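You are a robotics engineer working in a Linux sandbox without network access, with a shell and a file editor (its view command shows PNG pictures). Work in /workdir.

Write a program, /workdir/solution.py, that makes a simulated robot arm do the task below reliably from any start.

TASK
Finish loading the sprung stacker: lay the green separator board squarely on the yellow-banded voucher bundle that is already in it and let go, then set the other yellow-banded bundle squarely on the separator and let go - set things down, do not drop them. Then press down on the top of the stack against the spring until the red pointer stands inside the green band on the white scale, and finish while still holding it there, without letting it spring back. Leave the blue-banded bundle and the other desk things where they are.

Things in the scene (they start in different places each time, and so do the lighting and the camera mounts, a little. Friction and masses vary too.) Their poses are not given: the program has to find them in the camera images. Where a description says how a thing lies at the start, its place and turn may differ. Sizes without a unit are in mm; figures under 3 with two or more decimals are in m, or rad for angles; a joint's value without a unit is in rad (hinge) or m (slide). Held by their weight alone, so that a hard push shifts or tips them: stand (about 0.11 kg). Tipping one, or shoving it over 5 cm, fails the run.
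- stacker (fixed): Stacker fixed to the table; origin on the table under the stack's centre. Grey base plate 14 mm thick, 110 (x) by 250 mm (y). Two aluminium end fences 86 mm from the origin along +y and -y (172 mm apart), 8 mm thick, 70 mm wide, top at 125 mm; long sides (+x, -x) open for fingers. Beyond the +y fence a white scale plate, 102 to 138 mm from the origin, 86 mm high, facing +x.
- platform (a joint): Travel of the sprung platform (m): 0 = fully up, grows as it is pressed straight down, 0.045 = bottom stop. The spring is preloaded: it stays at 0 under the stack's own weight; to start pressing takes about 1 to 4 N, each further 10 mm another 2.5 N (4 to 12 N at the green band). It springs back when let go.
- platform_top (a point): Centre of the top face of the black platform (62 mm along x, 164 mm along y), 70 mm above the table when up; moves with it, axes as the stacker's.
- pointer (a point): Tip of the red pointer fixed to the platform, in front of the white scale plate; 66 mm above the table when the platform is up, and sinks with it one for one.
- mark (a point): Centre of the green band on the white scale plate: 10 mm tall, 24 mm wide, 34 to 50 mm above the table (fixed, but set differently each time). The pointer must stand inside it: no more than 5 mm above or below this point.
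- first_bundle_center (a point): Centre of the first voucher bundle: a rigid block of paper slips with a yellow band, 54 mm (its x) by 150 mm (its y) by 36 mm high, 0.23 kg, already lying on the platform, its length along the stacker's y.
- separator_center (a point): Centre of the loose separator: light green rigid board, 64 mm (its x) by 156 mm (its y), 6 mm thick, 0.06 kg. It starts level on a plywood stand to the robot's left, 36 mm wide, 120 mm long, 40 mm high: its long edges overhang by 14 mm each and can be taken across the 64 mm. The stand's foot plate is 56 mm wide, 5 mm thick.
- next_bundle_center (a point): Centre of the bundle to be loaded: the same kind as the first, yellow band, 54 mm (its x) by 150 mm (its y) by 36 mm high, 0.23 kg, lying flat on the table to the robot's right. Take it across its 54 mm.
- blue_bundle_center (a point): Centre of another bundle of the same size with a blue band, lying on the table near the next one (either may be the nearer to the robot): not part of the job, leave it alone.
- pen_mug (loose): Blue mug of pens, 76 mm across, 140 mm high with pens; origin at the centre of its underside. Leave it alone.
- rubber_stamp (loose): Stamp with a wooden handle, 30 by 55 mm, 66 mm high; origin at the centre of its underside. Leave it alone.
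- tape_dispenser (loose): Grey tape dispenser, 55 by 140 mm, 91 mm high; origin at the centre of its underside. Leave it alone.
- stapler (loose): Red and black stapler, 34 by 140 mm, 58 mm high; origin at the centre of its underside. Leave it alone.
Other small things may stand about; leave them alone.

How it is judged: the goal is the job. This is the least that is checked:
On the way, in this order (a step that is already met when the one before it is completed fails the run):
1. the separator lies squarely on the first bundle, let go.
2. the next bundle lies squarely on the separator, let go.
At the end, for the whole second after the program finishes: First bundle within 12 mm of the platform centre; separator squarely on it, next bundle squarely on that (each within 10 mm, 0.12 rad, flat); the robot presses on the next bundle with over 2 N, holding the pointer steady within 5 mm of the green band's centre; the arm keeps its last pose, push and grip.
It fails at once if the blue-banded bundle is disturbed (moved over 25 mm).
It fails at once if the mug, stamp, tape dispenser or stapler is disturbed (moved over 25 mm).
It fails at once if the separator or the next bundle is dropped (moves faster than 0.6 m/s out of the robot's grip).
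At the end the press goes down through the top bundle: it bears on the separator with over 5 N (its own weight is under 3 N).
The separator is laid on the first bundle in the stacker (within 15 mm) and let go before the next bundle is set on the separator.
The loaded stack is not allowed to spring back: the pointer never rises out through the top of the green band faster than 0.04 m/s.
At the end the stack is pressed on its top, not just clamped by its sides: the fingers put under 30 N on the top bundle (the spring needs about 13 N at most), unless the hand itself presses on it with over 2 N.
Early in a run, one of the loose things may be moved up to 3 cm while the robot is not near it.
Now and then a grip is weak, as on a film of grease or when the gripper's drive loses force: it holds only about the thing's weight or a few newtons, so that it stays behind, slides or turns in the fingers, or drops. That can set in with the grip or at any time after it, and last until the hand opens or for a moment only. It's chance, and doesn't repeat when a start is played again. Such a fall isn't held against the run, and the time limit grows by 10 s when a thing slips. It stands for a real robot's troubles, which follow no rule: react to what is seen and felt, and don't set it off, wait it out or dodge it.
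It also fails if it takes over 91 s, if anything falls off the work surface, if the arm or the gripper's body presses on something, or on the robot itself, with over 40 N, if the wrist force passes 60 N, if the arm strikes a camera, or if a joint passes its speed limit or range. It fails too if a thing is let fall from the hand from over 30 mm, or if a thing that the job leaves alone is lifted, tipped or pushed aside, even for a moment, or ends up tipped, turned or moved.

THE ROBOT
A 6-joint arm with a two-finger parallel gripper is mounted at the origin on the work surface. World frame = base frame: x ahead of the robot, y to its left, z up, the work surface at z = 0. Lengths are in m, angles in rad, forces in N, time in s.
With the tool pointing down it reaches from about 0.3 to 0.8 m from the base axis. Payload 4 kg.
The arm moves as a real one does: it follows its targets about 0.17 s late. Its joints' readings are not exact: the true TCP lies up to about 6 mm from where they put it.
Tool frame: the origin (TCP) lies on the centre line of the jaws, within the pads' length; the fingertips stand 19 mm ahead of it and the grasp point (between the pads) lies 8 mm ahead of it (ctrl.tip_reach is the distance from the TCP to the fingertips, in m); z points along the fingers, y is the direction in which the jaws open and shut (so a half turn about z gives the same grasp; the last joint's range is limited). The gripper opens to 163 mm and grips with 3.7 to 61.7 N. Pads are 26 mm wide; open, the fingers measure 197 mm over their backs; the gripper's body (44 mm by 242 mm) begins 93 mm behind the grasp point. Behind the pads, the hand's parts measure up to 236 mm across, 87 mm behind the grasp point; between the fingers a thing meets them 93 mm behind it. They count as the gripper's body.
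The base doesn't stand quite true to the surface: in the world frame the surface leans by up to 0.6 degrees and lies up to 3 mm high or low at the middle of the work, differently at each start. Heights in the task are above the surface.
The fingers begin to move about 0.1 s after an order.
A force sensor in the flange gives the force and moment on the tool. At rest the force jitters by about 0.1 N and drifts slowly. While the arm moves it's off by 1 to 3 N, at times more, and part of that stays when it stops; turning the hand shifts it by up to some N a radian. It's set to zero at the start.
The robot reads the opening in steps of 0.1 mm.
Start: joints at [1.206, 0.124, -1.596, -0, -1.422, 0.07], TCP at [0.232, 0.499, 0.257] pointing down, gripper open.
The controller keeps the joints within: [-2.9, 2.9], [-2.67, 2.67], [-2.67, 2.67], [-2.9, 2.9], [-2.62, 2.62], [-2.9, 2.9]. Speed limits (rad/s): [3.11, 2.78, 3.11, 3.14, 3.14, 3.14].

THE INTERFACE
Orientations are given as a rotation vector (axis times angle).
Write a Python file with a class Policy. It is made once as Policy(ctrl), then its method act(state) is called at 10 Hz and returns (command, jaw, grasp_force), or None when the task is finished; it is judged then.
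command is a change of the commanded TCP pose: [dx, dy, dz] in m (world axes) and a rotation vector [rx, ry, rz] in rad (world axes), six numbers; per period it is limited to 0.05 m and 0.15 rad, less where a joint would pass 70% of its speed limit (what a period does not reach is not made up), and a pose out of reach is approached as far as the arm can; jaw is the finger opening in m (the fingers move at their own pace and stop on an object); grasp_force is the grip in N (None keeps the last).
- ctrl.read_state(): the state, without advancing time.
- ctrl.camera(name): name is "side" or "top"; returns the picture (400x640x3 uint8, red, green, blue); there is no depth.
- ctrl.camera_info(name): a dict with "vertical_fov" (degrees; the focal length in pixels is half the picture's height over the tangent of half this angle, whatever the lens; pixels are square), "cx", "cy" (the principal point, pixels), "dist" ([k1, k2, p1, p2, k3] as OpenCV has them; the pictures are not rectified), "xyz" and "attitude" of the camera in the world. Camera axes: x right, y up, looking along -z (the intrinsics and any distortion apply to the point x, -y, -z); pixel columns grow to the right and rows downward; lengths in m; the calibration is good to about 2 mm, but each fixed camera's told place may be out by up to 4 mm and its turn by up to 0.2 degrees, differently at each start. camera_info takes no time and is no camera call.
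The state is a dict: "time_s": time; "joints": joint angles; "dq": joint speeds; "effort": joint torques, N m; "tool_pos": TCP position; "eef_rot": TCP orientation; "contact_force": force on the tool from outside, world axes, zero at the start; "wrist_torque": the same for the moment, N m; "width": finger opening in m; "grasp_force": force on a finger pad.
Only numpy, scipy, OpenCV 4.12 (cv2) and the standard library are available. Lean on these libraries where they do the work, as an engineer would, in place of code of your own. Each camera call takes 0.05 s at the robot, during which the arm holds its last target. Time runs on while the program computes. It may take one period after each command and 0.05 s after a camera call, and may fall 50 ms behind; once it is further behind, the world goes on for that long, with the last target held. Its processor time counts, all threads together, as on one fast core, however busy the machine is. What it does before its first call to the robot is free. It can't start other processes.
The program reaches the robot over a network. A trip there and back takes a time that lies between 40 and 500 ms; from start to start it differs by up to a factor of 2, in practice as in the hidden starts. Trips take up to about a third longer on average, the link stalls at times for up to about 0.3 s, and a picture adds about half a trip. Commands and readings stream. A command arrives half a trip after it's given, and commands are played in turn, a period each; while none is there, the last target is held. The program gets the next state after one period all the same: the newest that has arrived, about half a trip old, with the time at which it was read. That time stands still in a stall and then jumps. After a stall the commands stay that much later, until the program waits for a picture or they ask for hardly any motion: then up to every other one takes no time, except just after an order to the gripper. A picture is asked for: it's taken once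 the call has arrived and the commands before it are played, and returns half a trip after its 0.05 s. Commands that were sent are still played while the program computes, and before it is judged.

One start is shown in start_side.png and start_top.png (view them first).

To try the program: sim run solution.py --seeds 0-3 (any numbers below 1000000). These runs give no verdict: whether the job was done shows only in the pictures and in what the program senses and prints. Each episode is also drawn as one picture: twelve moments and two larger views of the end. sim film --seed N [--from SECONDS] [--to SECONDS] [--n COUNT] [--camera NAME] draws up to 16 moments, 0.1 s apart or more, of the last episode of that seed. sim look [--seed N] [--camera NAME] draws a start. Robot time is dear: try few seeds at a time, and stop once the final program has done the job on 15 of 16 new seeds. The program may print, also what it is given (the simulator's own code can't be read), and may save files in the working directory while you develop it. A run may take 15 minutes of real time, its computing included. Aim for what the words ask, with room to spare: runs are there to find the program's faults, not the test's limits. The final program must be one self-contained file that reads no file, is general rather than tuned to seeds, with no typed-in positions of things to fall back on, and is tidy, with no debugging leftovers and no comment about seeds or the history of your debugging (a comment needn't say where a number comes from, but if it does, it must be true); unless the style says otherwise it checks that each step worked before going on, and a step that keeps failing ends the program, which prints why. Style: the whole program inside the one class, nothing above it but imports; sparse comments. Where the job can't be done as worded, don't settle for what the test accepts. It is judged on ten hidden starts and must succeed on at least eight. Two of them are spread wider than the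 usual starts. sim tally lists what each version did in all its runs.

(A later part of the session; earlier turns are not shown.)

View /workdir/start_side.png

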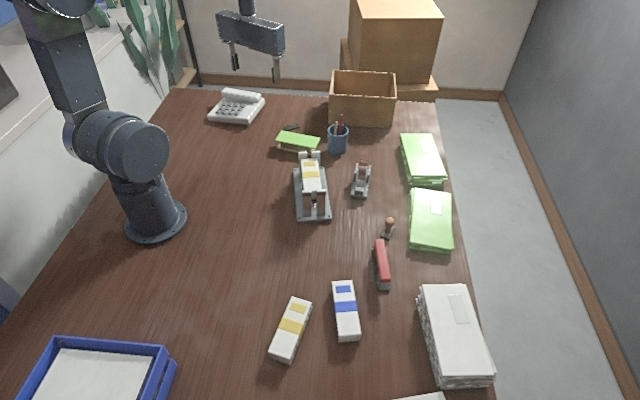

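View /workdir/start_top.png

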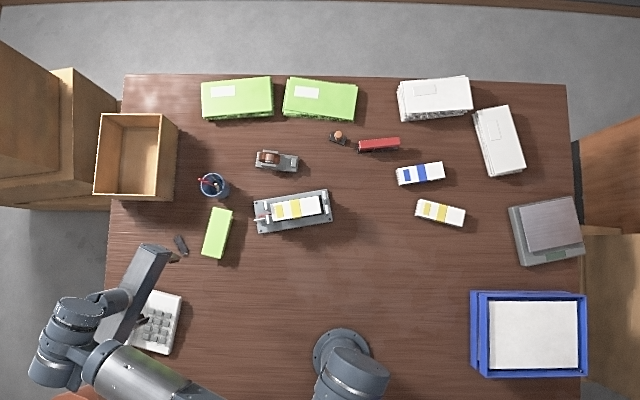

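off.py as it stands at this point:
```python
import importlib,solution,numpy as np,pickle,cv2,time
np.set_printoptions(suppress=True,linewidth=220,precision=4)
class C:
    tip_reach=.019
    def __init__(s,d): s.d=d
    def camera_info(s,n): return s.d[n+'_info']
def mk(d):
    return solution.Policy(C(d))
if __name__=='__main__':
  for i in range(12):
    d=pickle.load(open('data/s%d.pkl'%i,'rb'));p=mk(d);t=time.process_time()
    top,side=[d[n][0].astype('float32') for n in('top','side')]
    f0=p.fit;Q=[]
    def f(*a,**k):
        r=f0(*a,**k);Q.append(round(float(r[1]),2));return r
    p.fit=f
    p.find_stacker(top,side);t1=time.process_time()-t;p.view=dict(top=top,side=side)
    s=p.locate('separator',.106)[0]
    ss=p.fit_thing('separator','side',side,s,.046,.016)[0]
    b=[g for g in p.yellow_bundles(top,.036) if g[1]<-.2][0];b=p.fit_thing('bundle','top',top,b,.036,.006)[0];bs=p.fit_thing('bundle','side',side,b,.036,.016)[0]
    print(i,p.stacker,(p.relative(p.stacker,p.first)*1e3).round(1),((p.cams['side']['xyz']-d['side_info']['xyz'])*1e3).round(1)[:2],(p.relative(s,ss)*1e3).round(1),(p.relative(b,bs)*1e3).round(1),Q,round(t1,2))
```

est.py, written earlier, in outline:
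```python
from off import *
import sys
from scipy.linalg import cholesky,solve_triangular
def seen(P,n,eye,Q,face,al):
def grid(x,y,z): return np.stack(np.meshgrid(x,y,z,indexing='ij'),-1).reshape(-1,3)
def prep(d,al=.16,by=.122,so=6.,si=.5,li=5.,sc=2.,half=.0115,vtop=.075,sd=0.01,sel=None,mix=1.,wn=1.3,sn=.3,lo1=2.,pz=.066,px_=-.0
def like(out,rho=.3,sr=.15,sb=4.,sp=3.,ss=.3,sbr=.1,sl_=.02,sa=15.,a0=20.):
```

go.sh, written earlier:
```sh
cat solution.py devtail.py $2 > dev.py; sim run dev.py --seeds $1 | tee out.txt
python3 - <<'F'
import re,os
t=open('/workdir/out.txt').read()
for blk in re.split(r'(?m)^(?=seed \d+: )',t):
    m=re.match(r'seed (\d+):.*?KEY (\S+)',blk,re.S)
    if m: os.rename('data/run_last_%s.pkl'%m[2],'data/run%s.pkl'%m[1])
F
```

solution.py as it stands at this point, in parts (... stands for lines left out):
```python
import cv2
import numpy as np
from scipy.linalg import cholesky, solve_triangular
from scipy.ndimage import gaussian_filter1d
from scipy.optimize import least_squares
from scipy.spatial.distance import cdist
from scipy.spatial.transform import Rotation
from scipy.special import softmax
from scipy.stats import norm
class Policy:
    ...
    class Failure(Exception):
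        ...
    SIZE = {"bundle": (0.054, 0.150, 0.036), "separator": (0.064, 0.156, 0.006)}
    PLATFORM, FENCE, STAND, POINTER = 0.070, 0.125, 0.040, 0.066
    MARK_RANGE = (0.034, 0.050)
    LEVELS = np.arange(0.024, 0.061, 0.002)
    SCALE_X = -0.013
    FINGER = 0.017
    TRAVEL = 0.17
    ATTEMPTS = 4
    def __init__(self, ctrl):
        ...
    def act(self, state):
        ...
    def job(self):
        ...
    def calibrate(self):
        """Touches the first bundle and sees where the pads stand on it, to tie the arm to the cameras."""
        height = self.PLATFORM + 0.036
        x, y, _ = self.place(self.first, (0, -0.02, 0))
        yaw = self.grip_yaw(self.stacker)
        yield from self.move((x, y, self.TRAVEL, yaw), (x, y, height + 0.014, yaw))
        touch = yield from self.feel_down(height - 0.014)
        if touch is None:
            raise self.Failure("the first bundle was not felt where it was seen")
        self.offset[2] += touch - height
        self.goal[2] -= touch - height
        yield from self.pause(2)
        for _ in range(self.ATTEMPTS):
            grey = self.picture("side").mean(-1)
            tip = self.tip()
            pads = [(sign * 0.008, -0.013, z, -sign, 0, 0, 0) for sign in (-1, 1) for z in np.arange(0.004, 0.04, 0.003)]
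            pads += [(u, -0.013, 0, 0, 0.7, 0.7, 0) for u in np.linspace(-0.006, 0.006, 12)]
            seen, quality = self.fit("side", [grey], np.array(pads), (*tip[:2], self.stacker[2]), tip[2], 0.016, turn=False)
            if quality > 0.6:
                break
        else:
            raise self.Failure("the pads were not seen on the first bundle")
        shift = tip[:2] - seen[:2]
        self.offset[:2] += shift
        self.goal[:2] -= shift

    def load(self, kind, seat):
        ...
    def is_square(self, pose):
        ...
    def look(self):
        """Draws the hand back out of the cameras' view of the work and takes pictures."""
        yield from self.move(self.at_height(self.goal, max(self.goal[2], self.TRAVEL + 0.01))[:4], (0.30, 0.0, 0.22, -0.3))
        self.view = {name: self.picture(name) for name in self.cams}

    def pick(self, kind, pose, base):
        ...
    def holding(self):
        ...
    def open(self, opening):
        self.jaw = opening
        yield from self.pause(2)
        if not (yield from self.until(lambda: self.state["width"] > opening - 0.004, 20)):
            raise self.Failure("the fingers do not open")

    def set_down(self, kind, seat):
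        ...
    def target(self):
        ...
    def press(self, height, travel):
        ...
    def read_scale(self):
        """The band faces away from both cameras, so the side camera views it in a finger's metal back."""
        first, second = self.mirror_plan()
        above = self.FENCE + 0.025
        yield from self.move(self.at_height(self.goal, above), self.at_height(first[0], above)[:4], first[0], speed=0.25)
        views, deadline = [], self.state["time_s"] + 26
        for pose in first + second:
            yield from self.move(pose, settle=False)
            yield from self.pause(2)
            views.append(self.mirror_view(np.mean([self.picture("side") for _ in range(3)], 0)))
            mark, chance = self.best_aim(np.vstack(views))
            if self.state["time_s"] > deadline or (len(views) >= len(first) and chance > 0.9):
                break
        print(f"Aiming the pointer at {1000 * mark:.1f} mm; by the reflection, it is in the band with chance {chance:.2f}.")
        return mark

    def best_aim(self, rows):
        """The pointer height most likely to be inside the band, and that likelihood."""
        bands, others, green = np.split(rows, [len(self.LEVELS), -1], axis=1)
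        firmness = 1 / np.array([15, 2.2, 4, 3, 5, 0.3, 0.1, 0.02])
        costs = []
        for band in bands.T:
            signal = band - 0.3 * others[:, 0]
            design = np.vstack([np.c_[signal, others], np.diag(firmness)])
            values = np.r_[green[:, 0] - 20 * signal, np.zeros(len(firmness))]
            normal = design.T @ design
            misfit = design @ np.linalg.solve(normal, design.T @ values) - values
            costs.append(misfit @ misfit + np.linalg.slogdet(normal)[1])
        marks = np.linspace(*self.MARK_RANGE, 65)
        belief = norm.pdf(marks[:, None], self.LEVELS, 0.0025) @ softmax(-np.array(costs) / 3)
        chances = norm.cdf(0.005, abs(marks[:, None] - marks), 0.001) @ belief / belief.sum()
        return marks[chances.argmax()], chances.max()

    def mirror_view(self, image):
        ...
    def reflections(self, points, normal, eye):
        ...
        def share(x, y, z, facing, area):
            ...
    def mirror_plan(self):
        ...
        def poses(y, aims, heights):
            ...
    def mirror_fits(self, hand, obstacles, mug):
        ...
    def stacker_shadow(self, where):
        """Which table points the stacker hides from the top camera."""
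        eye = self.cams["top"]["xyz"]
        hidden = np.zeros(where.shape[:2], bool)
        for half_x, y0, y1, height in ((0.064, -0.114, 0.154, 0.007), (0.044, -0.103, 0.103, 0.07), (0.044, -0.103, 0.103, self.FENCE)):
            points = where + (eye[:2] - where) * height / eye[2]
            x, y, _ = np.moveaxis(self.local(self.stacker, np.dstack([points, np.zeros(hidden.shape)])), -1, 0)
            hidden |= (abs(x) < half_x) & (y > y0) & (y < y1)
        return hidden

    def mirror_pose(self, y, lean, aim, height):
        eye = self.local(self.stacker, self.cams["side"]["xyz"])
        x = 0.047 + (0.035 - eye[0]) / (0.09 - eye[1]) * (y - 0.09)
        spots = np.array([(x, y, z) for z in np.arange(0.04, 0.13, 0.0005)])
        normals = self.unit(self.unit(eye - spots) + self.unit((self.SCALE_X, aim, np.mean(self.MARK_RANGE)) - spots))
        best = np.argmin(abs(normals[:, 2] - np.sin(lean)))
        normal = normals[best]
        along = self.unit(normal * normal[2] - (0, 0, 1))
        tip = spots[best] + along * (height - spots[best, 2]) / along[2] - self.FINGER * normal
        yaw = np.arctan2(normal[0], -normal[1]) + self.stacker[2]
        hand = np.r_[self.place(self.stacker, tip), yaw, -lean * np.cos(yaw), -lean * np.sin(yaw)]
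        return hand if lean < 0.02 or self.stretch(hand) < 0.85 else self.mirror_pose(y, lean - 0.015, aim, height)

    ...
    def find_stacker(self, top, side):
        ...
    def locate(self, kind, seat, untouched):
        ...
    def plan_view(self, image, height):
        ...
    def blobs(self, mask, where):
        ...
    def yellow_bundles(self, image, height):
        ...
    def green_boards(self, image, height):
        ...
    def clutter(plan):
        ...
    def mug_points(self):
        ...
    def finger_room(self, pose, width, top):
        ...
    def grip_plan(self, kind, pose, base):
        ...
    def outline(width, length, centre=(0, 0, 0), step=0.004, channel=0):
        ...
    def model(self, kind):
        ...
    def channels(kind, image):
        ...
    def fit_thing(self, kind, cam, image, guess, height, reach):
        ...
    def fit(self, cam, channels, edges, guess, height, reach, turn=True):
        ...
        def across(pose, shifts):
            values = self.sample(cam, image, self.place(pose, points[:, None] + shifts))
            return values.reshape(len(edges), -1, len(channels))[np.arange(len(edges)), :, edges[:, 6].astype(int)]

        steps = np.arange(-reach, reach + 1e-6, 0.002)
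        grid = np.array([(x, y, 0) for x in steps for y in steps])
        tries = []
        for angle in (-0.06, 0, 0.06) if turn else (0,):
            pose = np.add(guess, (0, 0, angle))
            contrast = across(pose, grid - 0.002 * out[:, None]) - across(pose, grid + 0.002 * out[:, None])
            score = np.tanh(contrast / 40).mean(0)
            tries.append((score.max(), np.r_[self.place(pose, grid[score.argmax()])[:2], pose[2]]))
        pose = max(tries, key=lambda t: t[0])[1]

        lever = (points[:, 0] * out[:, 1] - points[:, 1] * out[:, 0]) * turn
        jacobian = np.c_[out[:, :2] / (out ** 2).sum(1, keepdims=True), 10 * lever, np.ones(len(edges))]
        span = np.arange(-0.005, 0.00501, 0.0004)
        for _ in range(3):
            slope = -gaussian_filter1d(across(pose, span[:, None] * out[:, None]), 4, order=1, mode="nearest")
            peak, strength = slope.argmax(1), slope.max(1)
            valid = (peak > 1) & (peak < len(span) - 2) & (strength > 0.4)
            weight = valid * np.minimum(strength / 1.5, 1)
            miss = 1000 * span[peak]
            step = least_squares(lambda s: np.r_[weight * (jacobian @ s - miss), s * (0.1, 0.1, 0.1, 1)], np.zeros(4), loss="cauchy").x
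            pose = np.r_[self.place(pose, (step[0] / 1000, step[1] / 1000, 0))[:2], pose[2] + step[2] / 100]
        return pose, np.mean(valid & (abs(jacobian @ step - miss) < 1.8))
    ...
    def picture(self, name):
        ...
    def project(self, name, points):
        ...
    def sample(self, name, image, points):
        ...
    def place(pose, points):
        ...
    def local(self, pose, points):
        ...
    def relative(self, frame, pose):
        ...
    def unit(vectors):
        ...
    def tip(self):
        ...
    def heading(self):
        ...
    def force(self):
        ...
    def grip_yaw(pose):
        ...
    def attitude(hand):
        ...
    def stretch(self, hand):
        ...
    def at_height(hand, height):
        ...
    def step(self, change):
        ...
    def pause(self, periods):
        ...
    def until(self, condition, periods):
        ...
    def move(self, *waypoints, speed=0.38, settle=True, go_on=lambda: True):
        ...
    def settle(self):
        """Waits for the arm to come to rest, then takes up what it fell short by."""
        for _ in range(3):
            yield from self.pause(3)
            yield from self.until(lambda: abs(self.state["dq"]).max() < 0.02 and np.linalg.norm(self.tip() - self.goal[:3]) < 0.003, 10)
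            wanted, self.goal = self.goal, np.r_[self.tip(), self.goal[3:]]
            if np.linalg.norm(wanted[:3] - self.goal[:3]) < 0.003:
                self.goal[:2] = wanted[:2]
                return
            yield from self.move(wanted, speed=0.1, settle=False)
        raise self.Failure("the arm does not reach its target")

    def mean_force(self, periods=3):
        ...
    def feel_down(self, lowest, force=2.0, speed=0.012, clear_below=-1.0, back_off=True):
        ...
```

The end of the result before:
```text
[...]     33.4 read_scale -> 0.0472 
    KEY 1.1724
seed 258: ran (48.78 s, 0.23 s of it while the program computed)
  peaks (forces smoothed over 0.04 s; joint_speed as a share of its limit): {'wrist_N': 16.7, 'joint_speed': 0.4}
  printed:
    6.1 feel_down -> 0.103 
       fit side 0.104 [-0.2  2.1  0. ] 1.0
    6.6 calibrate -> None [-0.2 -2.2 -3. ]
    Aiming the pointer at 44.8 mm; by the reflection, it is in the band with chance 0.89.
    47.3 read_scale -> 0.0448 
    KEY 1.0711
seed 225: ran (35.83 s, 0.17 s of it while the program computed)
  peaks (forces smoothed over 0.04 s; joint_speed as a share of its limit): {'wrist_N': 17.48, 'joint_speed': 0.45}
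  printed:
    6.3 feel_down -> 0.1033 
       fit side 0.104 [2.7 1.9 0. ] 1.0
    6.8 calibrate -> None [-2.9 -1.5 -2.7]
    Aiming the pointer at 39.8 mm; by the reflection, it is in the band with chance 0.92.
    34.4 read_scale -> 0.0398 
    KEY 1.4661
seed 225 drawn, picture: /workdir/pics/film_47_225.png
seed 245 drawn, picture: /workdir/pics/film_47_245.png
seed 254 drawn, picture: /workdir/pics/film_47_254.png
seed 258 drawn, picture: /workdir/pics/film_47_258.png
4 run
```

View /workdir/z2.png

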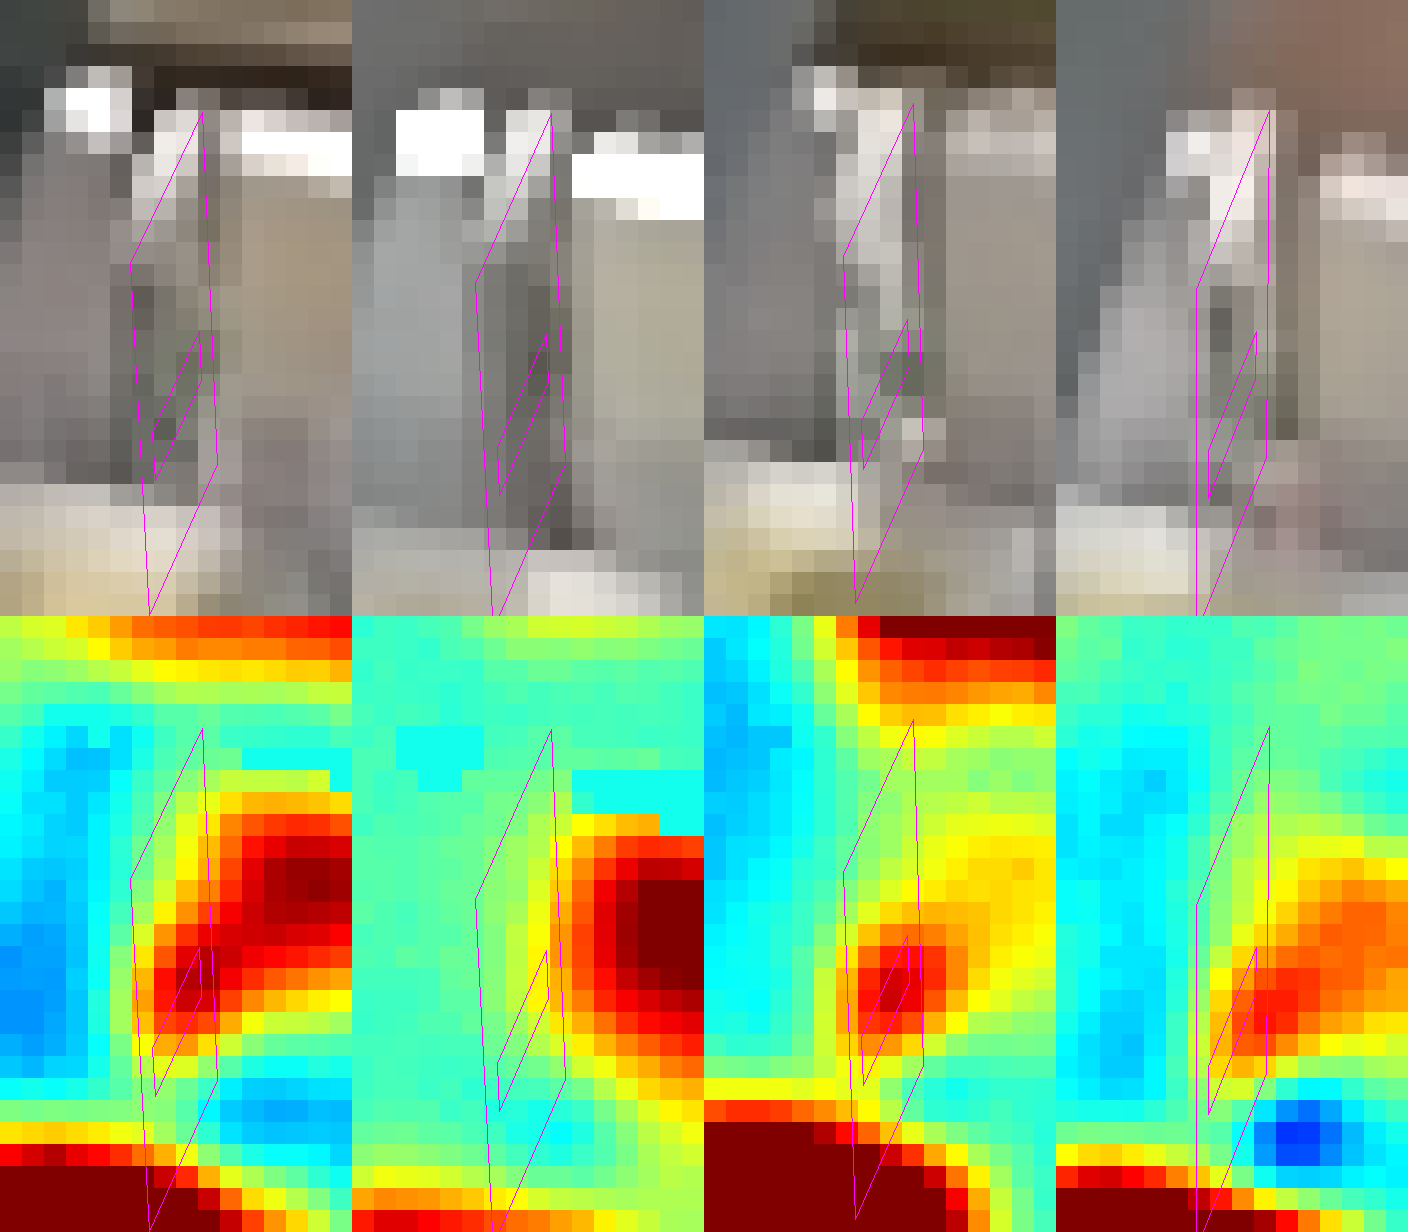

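```bash
cd /workdir; python3 - <<'E'
t=open('solution.py').read()
def r(a,b):
    global t
    assert a in t,a
    t=t.replace(a,b)
r('''        firmness = 1 / np.array([15, 2.2, 4, 3, 5, 0.3, 0.1, 0.02])
''','''        # One over the spread allowed to: band, pointer, base, scale, constant, slope, brownness, brightness.
        firmness = 1 / np.array([15, 2.2, 4, 3, 5, 0.3, 0.1, 0.02])
''')
r('''        print(f"Aiming the pointer at {1000 * mark:.1f} mm; by the reflection, it is in the band with chance {chance:.2f}.")''',
'''        print(f"Aiming the pointer at {1000 * mark:.1f} mm; estimated chance that this is in the band: {chance:.2f}.")''')
r('''            pads = [(sign * 0.008, -0.013, z, -sign, 0, 0, 0) for sign in (-1, 1) for z in np.arange(0.004, 0.04, 0.003)]
            pads += [(u, -0.013, 0, 0, 0.7, 0.7, 0) for u in np.linspace(-0.006, 0.006, 12)]
            seen, quality = self.fit("side", [grey], np.array(pads), (*tip[:2], self.stacker[2]), tip[2], 0.016, turn=False)
''','''            seen, quality = self.fit("side", [grey], pads, (*tip[:2], self.stacker[2]), tip[2], 0.016, turn=False)
''')
r('''        yield from self.pause(2)
        for _ in range(self.ATTEMPTS):
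            grey''','''        yield from self.pause(2)
        pads = np.array([(i * 0.008, -0.013, z, -i, 0, 0, 0) for i in (-1, 1) for z in np.arange(0.004, 0.04, 0.003)]
                        + [(u, -0.013, 0, 0, 0.7, 0.7, 0) for u in np.linspace(-0.006, 0.006, 12)])
        for _ in range(self.ATTEMPTS):
            grey''')
r('''        yield from self.move(self.at_height(self.goal, max(self.goal[2], self.TRAVEL + 0.01))[:4], (0.30, 0.0, 0.22, -0.3))
''','''        risen = self.at_height(self.goal, max(self.goal[2], self.TRAVEL + 0.01))[:4]
        yield from self.move(risen, (0.30, 0.0, 0.22, -0.3))
''')
r('''        yield from self.move(self.at_height(self.goal, above), self.at_height(first[0], above)[:4], first[0], speed=0.25)
''','''        yield from self.move(self.at_height(self.goal, above), self.at_height(first[0], above)[:4], first[0],
                             speed=0.25)
''')
r('''        for half_x, y0, y1, height in ((0.064, -0.114, 0.154, 0.007), (0.044, -0.103, 0.103, 0.07), (0.044, -0.103, 0.103, self.FENCE)):
''','''        for half_x, y0, y1, height in ((0.064, -0.114, 0.154, 0.007), (0.044, -0.103, 0.103, self.PLATFORM),
                                       (0.044, -0.103, 0.103, self.FENCE)):
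''')
r('''            step = least_squares(lambda s: np.r_[weight * (jacobian @ s - miss), s * (0.1, 0.1, 0.1, 1)], np.zeros(4), loss="cauchy").x
''','''            step = least_squares(lambda s: np.r_[weight * (jacobian @ s - miss), s * (0.1, 0.1, 0.1, 1)],
                                 np.zeros(4), loss="cauchy").x
''')
r('''            yield from self.until(lambda: abs(self.state["dq"]).max() < 0.02 and np.linalg.norm(self.tip() - self.goal[:3]) < 0.003, 10)
''','''            yield from self.until(lambda: abs(self.state["dq"]).max() < 0.02
                                  and np.linalg.norm(self.tip() - self.goal[:3]) < 0.003, 10)
''')
r('''    def mirror_pose(self, y, lean, aim, height):
''','''    def mirror_pose(self, y, lean, aim, height):
        """The hand pose, beside the +y fence, whose finger reflects the scale at y = aim into the side camera."""
''')
open('solution.py','w').write(t)
E
awk 'length>121{print FILENAME": "FNR": "length}' solution.py; python3 -m pyflakes solution.py; wc -l solution.py; sim run solution.py --seeds 4,100-102
```

```text
673 solution.py
seed 4: ran (76.9 s, 0.48 s of it while the program computed)
  peaks (forces smoothed over 0.04 s; joint_speed as a share of its limit): {'wrist_N': 9.45, 'joint_speed': 0.43}
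  printed:
    Aiming the pointer at 42.5 mm; estimated chance that this is in the band: 0.87.
    Holding the stack 23.5 mm down with 9.0 N.
seed 100: ran (71.48 s, 0.49 s of it while the program computed)
  peaks (forces smoothed over 0.04 s; joint_speed as a share of its limit): {'wrist_N': 10.72, 'joint_speed': 0.4}
  printed:
    Aiming the pointer at 38.3 mm; estimated chance that this is in the band: 0.92.
    Holding the stack 27.7 mm down with 10.4 N.
seed 101: ran (77.34 s, 0.43 s of it while the program computed)
  peaks (forces smoothed over 0.04 s; joint_speed as a share of its limit): {'wrist_N': 8.7, 'joint_speed': 0.4}
  printed:
    Aiming the pointer at 45.2 mm; estimated chance that this is in the band: 0.73.
    Holding the stack 20.8 mm down with 8.4 N.
seed 102: ran (74.71 s, 0.42 s of it while the program computed)
  peaks (forces smoothed over 0.04 s; joint_speed as a share of its limit): {'wrist_N': 8.38, 'joint_speed': 0.41}
  printed:
    Aiming the pointer at 43.8 mm; estimated chance that this is in the band: 0.67.
    Holding the stack 22.2 mm down with 8.6 N.
seed 4 drawn, picture: /workdir/pics/film_51_4.png
seed 100 drawn, picture: /workdir/pics/film_51_100.png
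seed 101 drawn, picture: /workdir/pics/film_51_101.png
seed 102 drawn, picture: /workdir/pics/film_51_102.png
4 run
```

View /workdir/pics/film_51_4.png

View /workdir/pics/film_51_102.png

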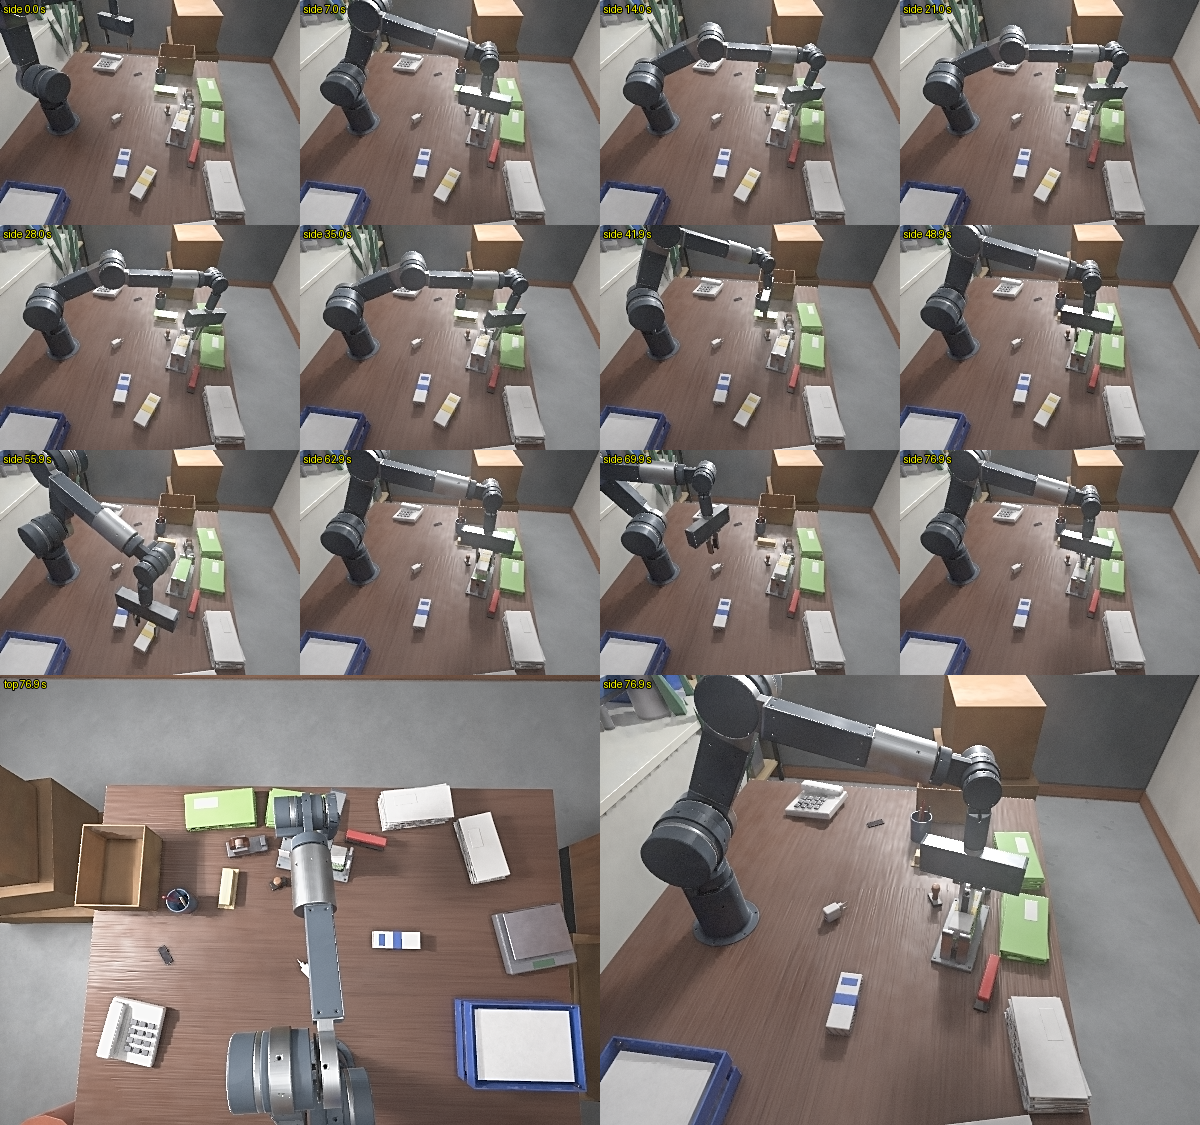

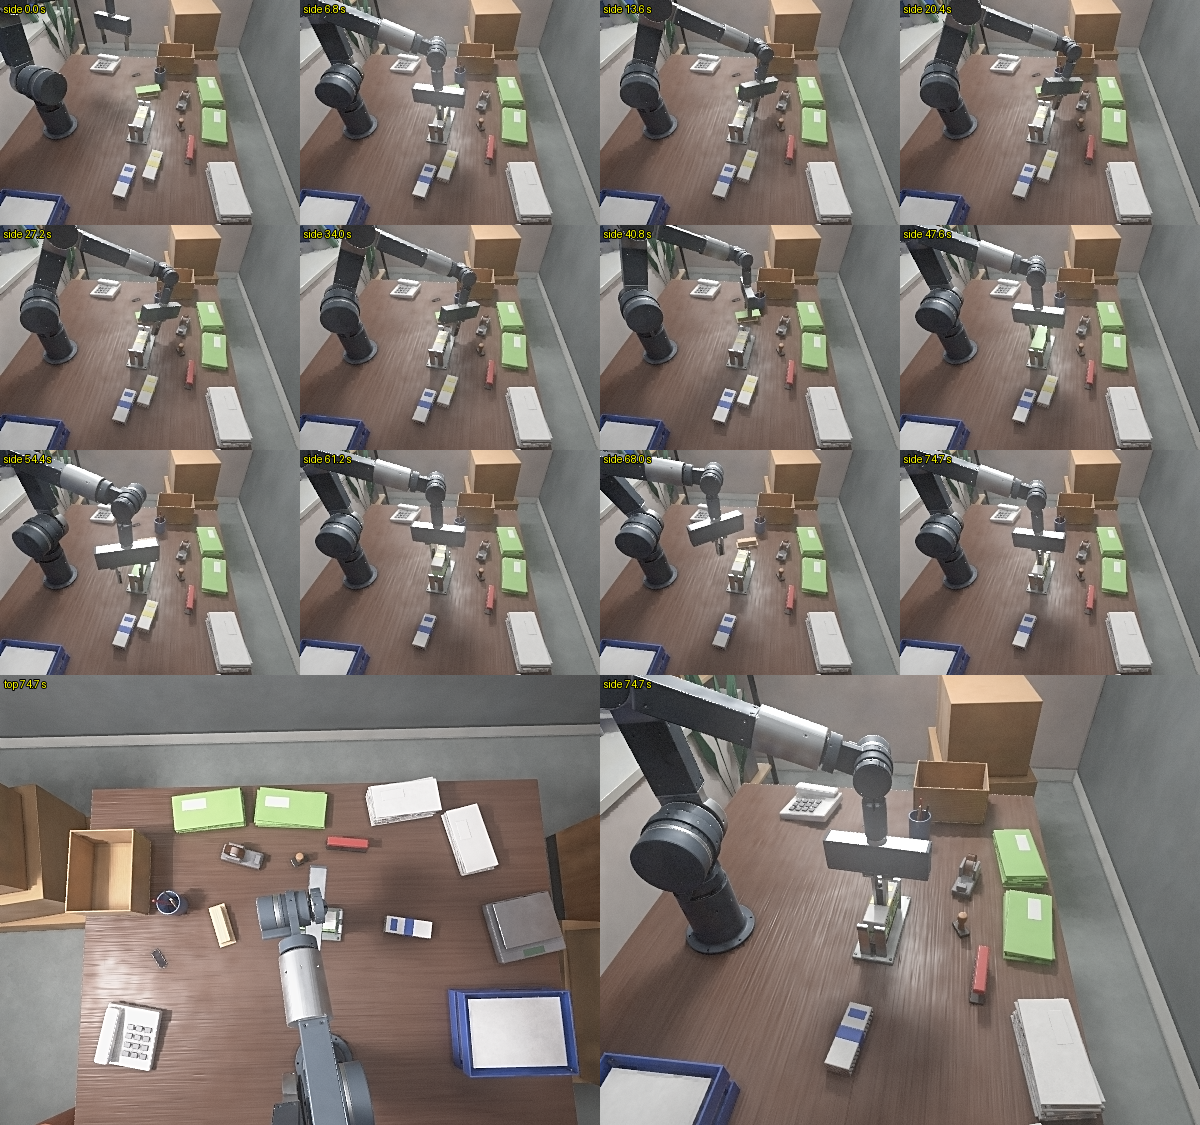

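```bash
cd /workdir; export OMP_NUM_THREADS=1 OPENBLAS_NUM_THREADS=1; cat > x_frames.py <<'E'

Dev=Policy
class Policy(Dev):
    def job(self):
        self.goal = np.r_[self.tip(), self.heading(), 0, 0]
        self.view={n:self.picture(n) for n in self.cams}
        self.find_stacker(**self.view)
        yield from self.calibrate()
        first,_=self.mirror_plan();above=.15;self.scanning=True
        yield from self.move(self.at_height(self.goal, above), self.at_height(first[0], above)[:4], first[0],speed=0.25)
        self.rec['frames']=[]
        for pose in first:
            yield from self.move(pose, settle=False)
            yield from self.pause(2)
            f=[self.picture('side')[:260,250:].astype('uint8') for _ in range(8)]
            self.rec['frames'].append((f,self.tip(),Rotation.from_rotvec(self.state['eef_rot']).as_matrix(),self.state['time_s']))
E
bash go.sh 101,102 x_frames.py | head -20
cat > fr.py <<'E'
from off import *
import sys
from scipy.spatial.transform import Rotation
np.set_printoptions(precision=2)
def rows(d,sel):
    p=mk(d);p.cams=d['cams'];p.stacker=d['stacker'];V=[]
    for f,tip,R,t in d['frames']:
        im=np.zeros((400,640,3),'float32');im[:260,250:]=np.mean([f[i] for i in sel],0)
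        p.state=dict(eef_rot=Rotation.from_matrix(R).as_rotvec(),tool_pos=tip-R[:,2]*.019);V.append(p.mirror_view(im))
    return p,V
def fit(p,M):
    b,o,g=np.split(M,[len(p.LEVELS),-1],1);fi=1/np.array([15,2.2,4,3,5,.3,.1,.02]);R=[]
    for k in b.T:
        s=k-.3*o[:,0];A=np.vstack([np.c_[s,o],np.diag(fi)]);v=np.r_[g[:,0]-20*s,np.zeros(8)];x=np.linalg.lstsq(A,v,rcond=None)[0];R.append((((A@x-v)**2).sum()+np.linalg.slogdet(A.T@A)[1],x[0]+20))
    R=np.array(R);return (R[:,0]-R[:,0].min()).round().astype(int),R[R[:,0].argmin(),1].round(),round(R[:,0].min()/len(M),2)
if __name__=='__main__':
 for s in sys.argv[1:]:
  d=pickle.load(open('data/run%s.pkl'%s,'rb'));print(s,np.diff([f[3] for f in d['frames']]).mean())
  for sel in ([0],[1],[0,1,2],[3,4,5],[5,6,7],range(8)):
    p,V=rows(d,sel);M=np.vstack(V);print(list(sel),np.array(p.best_aim(M))*[1e3,1],*fit(p,M))
  T=[];U=[]
  for f,tip,R,t in d['frames']:
    u,v=p.project('side',tip).astype(int);c=np.mean(f,0)[v-42:v+6,u-250-14:u-250+22];F=c@[-.46,1.46,-1]
    T.append(cv2.resize(c[...,::-1].astype('uint8'),None,fx=3.4,fy=3.4,interpolation=0));U.append(cv2.resize(cv2.applyColorMap(np.clip(110+F*25,0,255).astype('uint8'),2),None,fx=3.4,fy=3.4,interpolation=0))
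  cv2.imwrite('f%s.png'%s,np.vstack([np.hstack(T),np.hstack(U)]))
E
python3 fr.py 101 102; python3 -c "
import cv2,numpy as np;cv2.imwrite('z.png',np.vstack([cv2.imread('f%d.png'%s) for s in(101,102)]))"
```

View /workdir/z.png

```text
seed 101: ran (50.03 s, 0.23 s of it while the program computed)
  peaks (forces smoothed over 0.04 s; joint_speed as a share of its limit): {'wrist_N': 7.32, 'joint_speed': 0.28}
  printed:
    6.3 feel_down -> 0.1021 
       fit side 0.104 [2.2 1.7 0. ] 1.0
    6.9 calibrate -> None [-2.1 -1.8 -3.9]
    KEY 1.1817
seed 102: ran (42.26 s, 0.22 s of it while the program computed)
  peaks (forces smoothed over 0.04 s; joint_speed as a share of its limit): {'wrist_N': 7.37, 'joint_speed': 0.3}
  printed:
    6.3 feel_down -> 0.1007 
       fit side 0.104 [3.  5.7 0. ] 0.95
    6.8 calibrate -> None [-3.6 -5.3 -5.3]
    KEY 0.9562
seed 101 drawn, picture: /workdir/pics/film_53_101.png
seed 102 drawn, picture: /workdir/pics/film_53_102.png
2 run
101 2.6309499999999995
[0] [45.    0.65] [4 4 4 4 4 4 4 4 3 3 3 3 2 2 1 1 0 0 0] 9.0 2.8
[1] [42.75  0.72] [7 7 7 6 5 4 3 1 0 0 0 1 2 3 4 5 5 6 6] 10.0 2.75
[0, 1, 2] [43.75  0.69] [5 5 4 4 3 3 2 1 1 0 0 0 1 1 2 2 3 3 4] 9.0 1.02
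[3, 4, 5] [41.75  0.68] [5 4 4 3 3 2 1 1 0 0 0 1 1 2 3 4 4 4 5] 9.0 1.04
[5, 6, 7] [41.75  0.67] [3 3 3 2 2 1 1 0 0 0 0 0 1 2 2 3 3 3 4] 8.0 0.99
[0, 1, 2, 3, 4, 5, 6, 7] [43.25  0.68] [5 5 4 4 3 2 2 1 0 0 0 0 1 1 2 3 3 4 4] 9.0 0.45
102 2.126785714285714
[0] [45.25  0.81] [7 7 7 7 7 7 6 5 4 2 1 0 0 1 2 4 5 6 6] 8.0 2.81
[1] [39.5   0.66] [0 1 1 1 2 2 2 2 2 3 3 3 4 4 4 4 4 4 4] 7.0 2.75
[0, 1, 2] [44.25  0.69] [3 3 3 3 3 2 2 1 1 0 0 0 0 1 1 2 2 3 3] 6.0 0.99
[3, 4, 5] [44.25  0.63] [0 0 1 1 1 1 1 1 1 1 1 0 0 0 0 0 1 1 1] 4.0 0.95
[5, 6, 7] [44.25  0.63] [1 1 1 1 1 1 1 1 1 1 1 1 1 0 0 0 0 0 0] 4.0 0.95
[0, 1, 2, 3, 4, 5, 6, 7] [44.5   0.66] [1 2 2 2 2 2 1 1 1 1 0 0 0 0 0 0 1 1 1] 5.0 0.41
```

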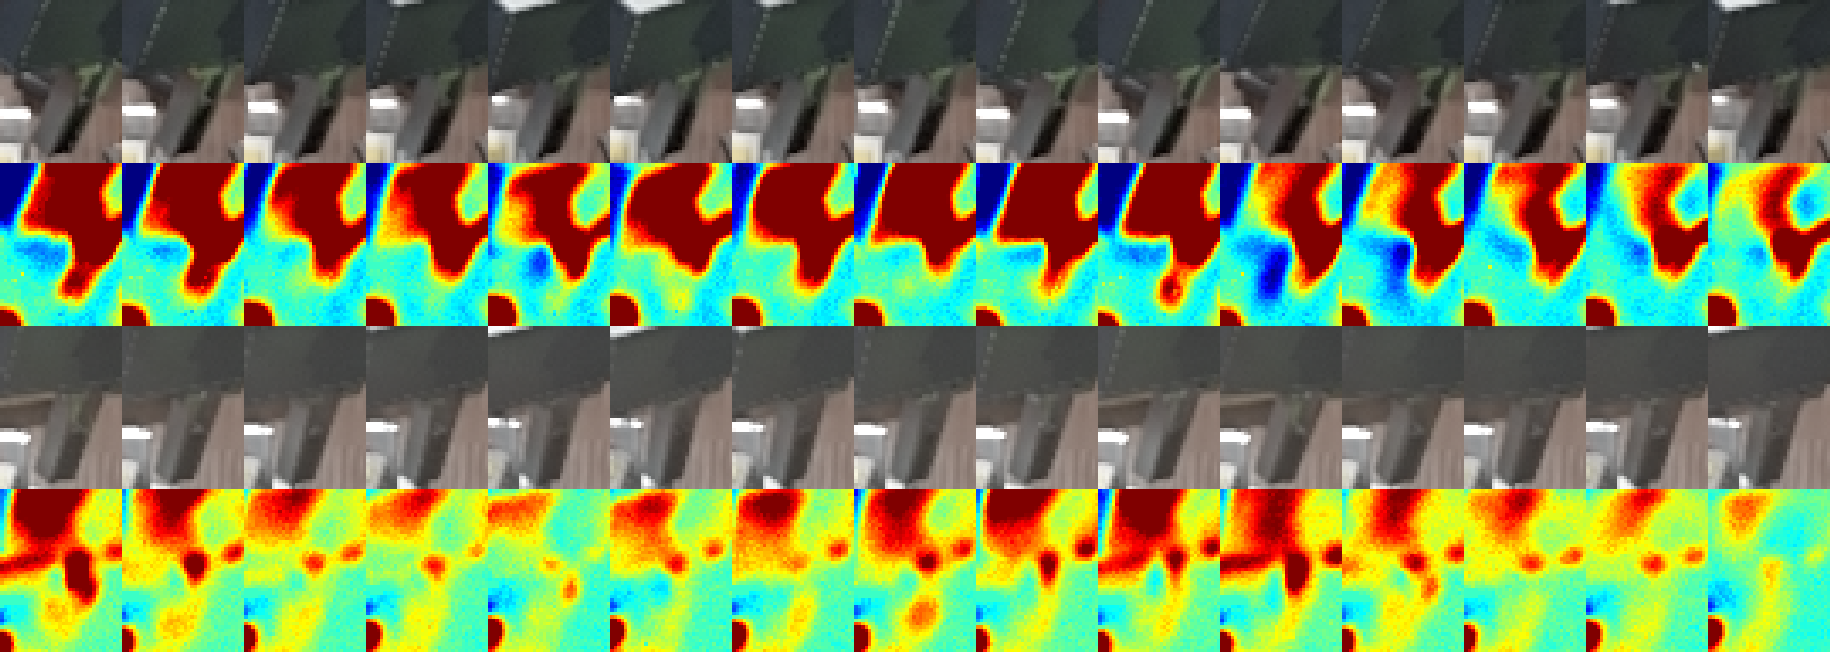

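```bash
cd /workdir; export OMP_NUM_THREADS=1 OPENBLAS_NUM_THREADS=1; cat > si.py <<'E'
from est import *
from multiprocessing import Pool
np.set_printoptions(precision=1,linewidth=200)
K=dict(by=0.117, al=0.12, sd=3., sc=0.1, si=1.3, li=4, wn=.5, sn=0.3, so=2, lo1=1.2, pz=0.071,het=.45,w2=.5)
def load(s,sel=range(8)):
    d=pickle.load(open('data/run%s.pkl'%s,'rb'))
    if 'frames' in d:
        d['shots']=[]
        for f,tip,R,t in d['frames']:
            im=np.zeros((400,640,3),'float32');im[:260,250:]=np.mean([f[i] for i in sel],0);d['shots'].append((im,tip,R))
    return d
def f(a):
    s,sel=a;d=load(s,sel);R=[]
    for si in(.3,.55,.9,1.3,2.):
        LD.clear();o=prep(d,**{**K,'si':si,'sn':.3 if len(sel)==3 else .2});c=like(o)[0][:,0];m=summ(o);R.append((c.min()+sum(LD),m[0],m[1],m[2][0]))
    R=np.array(R);R[:,0]-=R[:,0].min();return s,list(sel),' | '.join('%4.0f z%4.1f+-%3.1f a%2.0f'%tuple(r) for r in R)
if __name__=='__main__':
  with Pool(4) as P:
    for r in P.map(f,[(s,range(3)) for s in [*range(15),245,254,258,225]]+[(s,q) for s in(101,102) for q in(range(3),range(3,6),range(8))]): print('%4s'%r[0],r[2],r[1] if r[0] in(101,102) else '')
E
python3 si.py
```

```text
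   0  242 z51.9+-0.4 a30 |  107 z51.8+-0.6 a32 |   36 z51.4+-0.9 a33 |    7 z51.1+-1.1 a35 |    0 z50.9+-1.3 a35 
   1  444 z56.0+-1.4 a17 |  166 z52.6+-1.4 a21 |   38 z50.8+-1.6 a25 |    0 z49.8+-2.0 a28 |    6 z48.8+-2.7 a29 
   2  235 z40.1+-0.4 a26 |   96 z40.2+-0.7 a28 |   28 z40.3+-0.8 a29 |    4 z40.2+-1.1 a29 |    0 z39.9+-1.6 a30 
   3  183 z51.6+-2.5 a 9 |   57 z48.0+-3.2 a10 |    6 z45.5+-4.2 a12 |    0 z43.3+-5.3 a14 |   26 z39.6+-6.8 a17 
   4  380 z43.6+-1.2 a16 |  191 z42.3+-1.5 a16 |   75 z41.5+-1.9 a17 |   25 z41.3+-2.4 a17 |    0 z41.4+-3.6 a18 
   5  168 z46.0+-0.0 a35 |   61 z46.0+-0.2 a33 |   12 z45.9+-0.6 a31 |    0 z45.8+-1.1 a30 |   11 z45.7+-1.7 a30 
   6   34 z40.6+-12.4 a 5 |    6 z47.5+-9.1 a 7 |    0 z48.6+-8.5 a 9 |   10 z48.0+-9.3 a10 |   40 z46.4+-10.6 a11 
   7  253 z33.2+-1.1 a15 |   88 z32.9+-1.4 a16 |   20 z32.6+-1.9 a16 |    0 z32.1+-2.7 a16 |   13 z31.2+-4.0 a16 
   8  130 z34.1+-1.8 a18 |   35 z33.2+-2.0 a20 |    0 z32.5+-2.4 a21 |    2 z31.9+-2.9 a22 |   32 z31.3+-3.7 a23 
   9  128 z44.7+-1.0 a16 |   45 z44.7+-1.1 a18 |    7 z44.6+-1.4 a19 |    0 z44.5+-1.7 a20 |   18 z44.2+-2.6 a20 
  10   70 z44.6+-1.0 a16 |   17 z44.8+-1.1 a17 |    0 z44.8+-1.4 a18 |    6 z44.7+-1.8 a18 |   33 z44.5+-2.6 a19 
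  11   58 z32.9+-1.0 a19 |   16 z33.3+-1.2 a20 |    0 z33.5+-1.5 a19 |    2 z33.6+-2.1 a19 |   24 z33.4+-3.0 a19 
  12   75 z57.7+-4.9 a 5 |   22 z55.7+-5.7 a 4 |    0 z53.0+-7.0 a 4 |    1 z50.7+-8.0 a 4 |   24 z46.1+-11.5 a 5 
  13  225 z31.5+-1.1 a19 |   79 z32.1+-1.5 a19 |   14 z32.4+-1.9 a20 |    0 z32.4+-2.5 a20 |   15 z32.1+-3.4 a22 
  14  739 z36.1+-0.3 a33 |  289 z37.5+-0.8 a39 |   88 z37.7+-0.8 a41 |   18 z37.7+-1.1 a42 |    0 z37.3+-1.7 a43 
 245  241 z47.4+-0.9 a30 |   97 z47.7+-0.7 a30 |   26 z47.5+-0.9 a30 |    3 z47.3+-1.1 a29 |    0 z47.1+-1.6 a29 
 254   75 z53.7+-0.9 a17 |   17 z53.5+-1.1 a17 |    0 z53.5+-1.5 a16 |    4 z53.5+-2.0 a16 |   25 z53.4+-3.1 a17 
 258   87 z44.4+-0.9 a14 |   22 z44.9+-1.2 a14 |    0 z45.1+-1.4 a14 |    4 z45.1+-1.8 a15 |   31 z44.9+-2.6 a16 
 225   91 z40.0+-0.1 a26 |   24 z39.9+-0.3 a27 |    0 z39.7+-0.7 a28 |    0 z39.6+-1.1 a28 |   18 z39.7+-1.6 a27 
 101   72 z51.2+-5.0 a 5 |   14 z48.7+-5.9 a 6 |    0 z45.9+-7.0 a 7 |   11 z43.6+-8.4 a 9 |   49 z41.9+-9.2 a11 [0, 1, 2]
 101  162 z46.1+-6.8 a 4 |   43 z44.3+-7.1 a 5 |    0 z42.4+-7.8 a 7 |    0 z41.5+-7.9 a 9 |   30 z40.3+-8.7 a12 [3, 4, 5]
 101  123 z47.9+-5.2 a 5 |   24 z45.8+-5.8 a 6 |    0 z43.3+-7.1 a 8 |   13 z42.2+-7.7 a 9 |   57 z40.8+-8.5 a12 [0, 1, 2, 3, 4, 5, 6, 7]
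 102   61 z51.1+-6.8 a 2 |    9 z45.0+-10.0 a 3 |    0 z43.1+-10.2 a 5 |   14 z42.5+-10.5 a 6 |   51 z41.5+-11.2 a 8 [0, 1, 2]
 102   84 z53.3+-13.7 a 4 |   19 z41.4+-14.2 a 3 |    0 z39.8+-13.8 a 4 |    8 z39.2+-13.5 a 6 |   39 z38.9+-13.2 a 8 [3, 4, 5]
 102   81 z58.7+-3.9 a 4 |   10 z46.8+-12.3 a 2 |    0 z42.6+-12.5 a 3 |   17 z42.0+-12.1 a 4 |   62 z41.1+-12.1 a 6 [0, 1, 2, 3, 4, 5, 6, 7]
```

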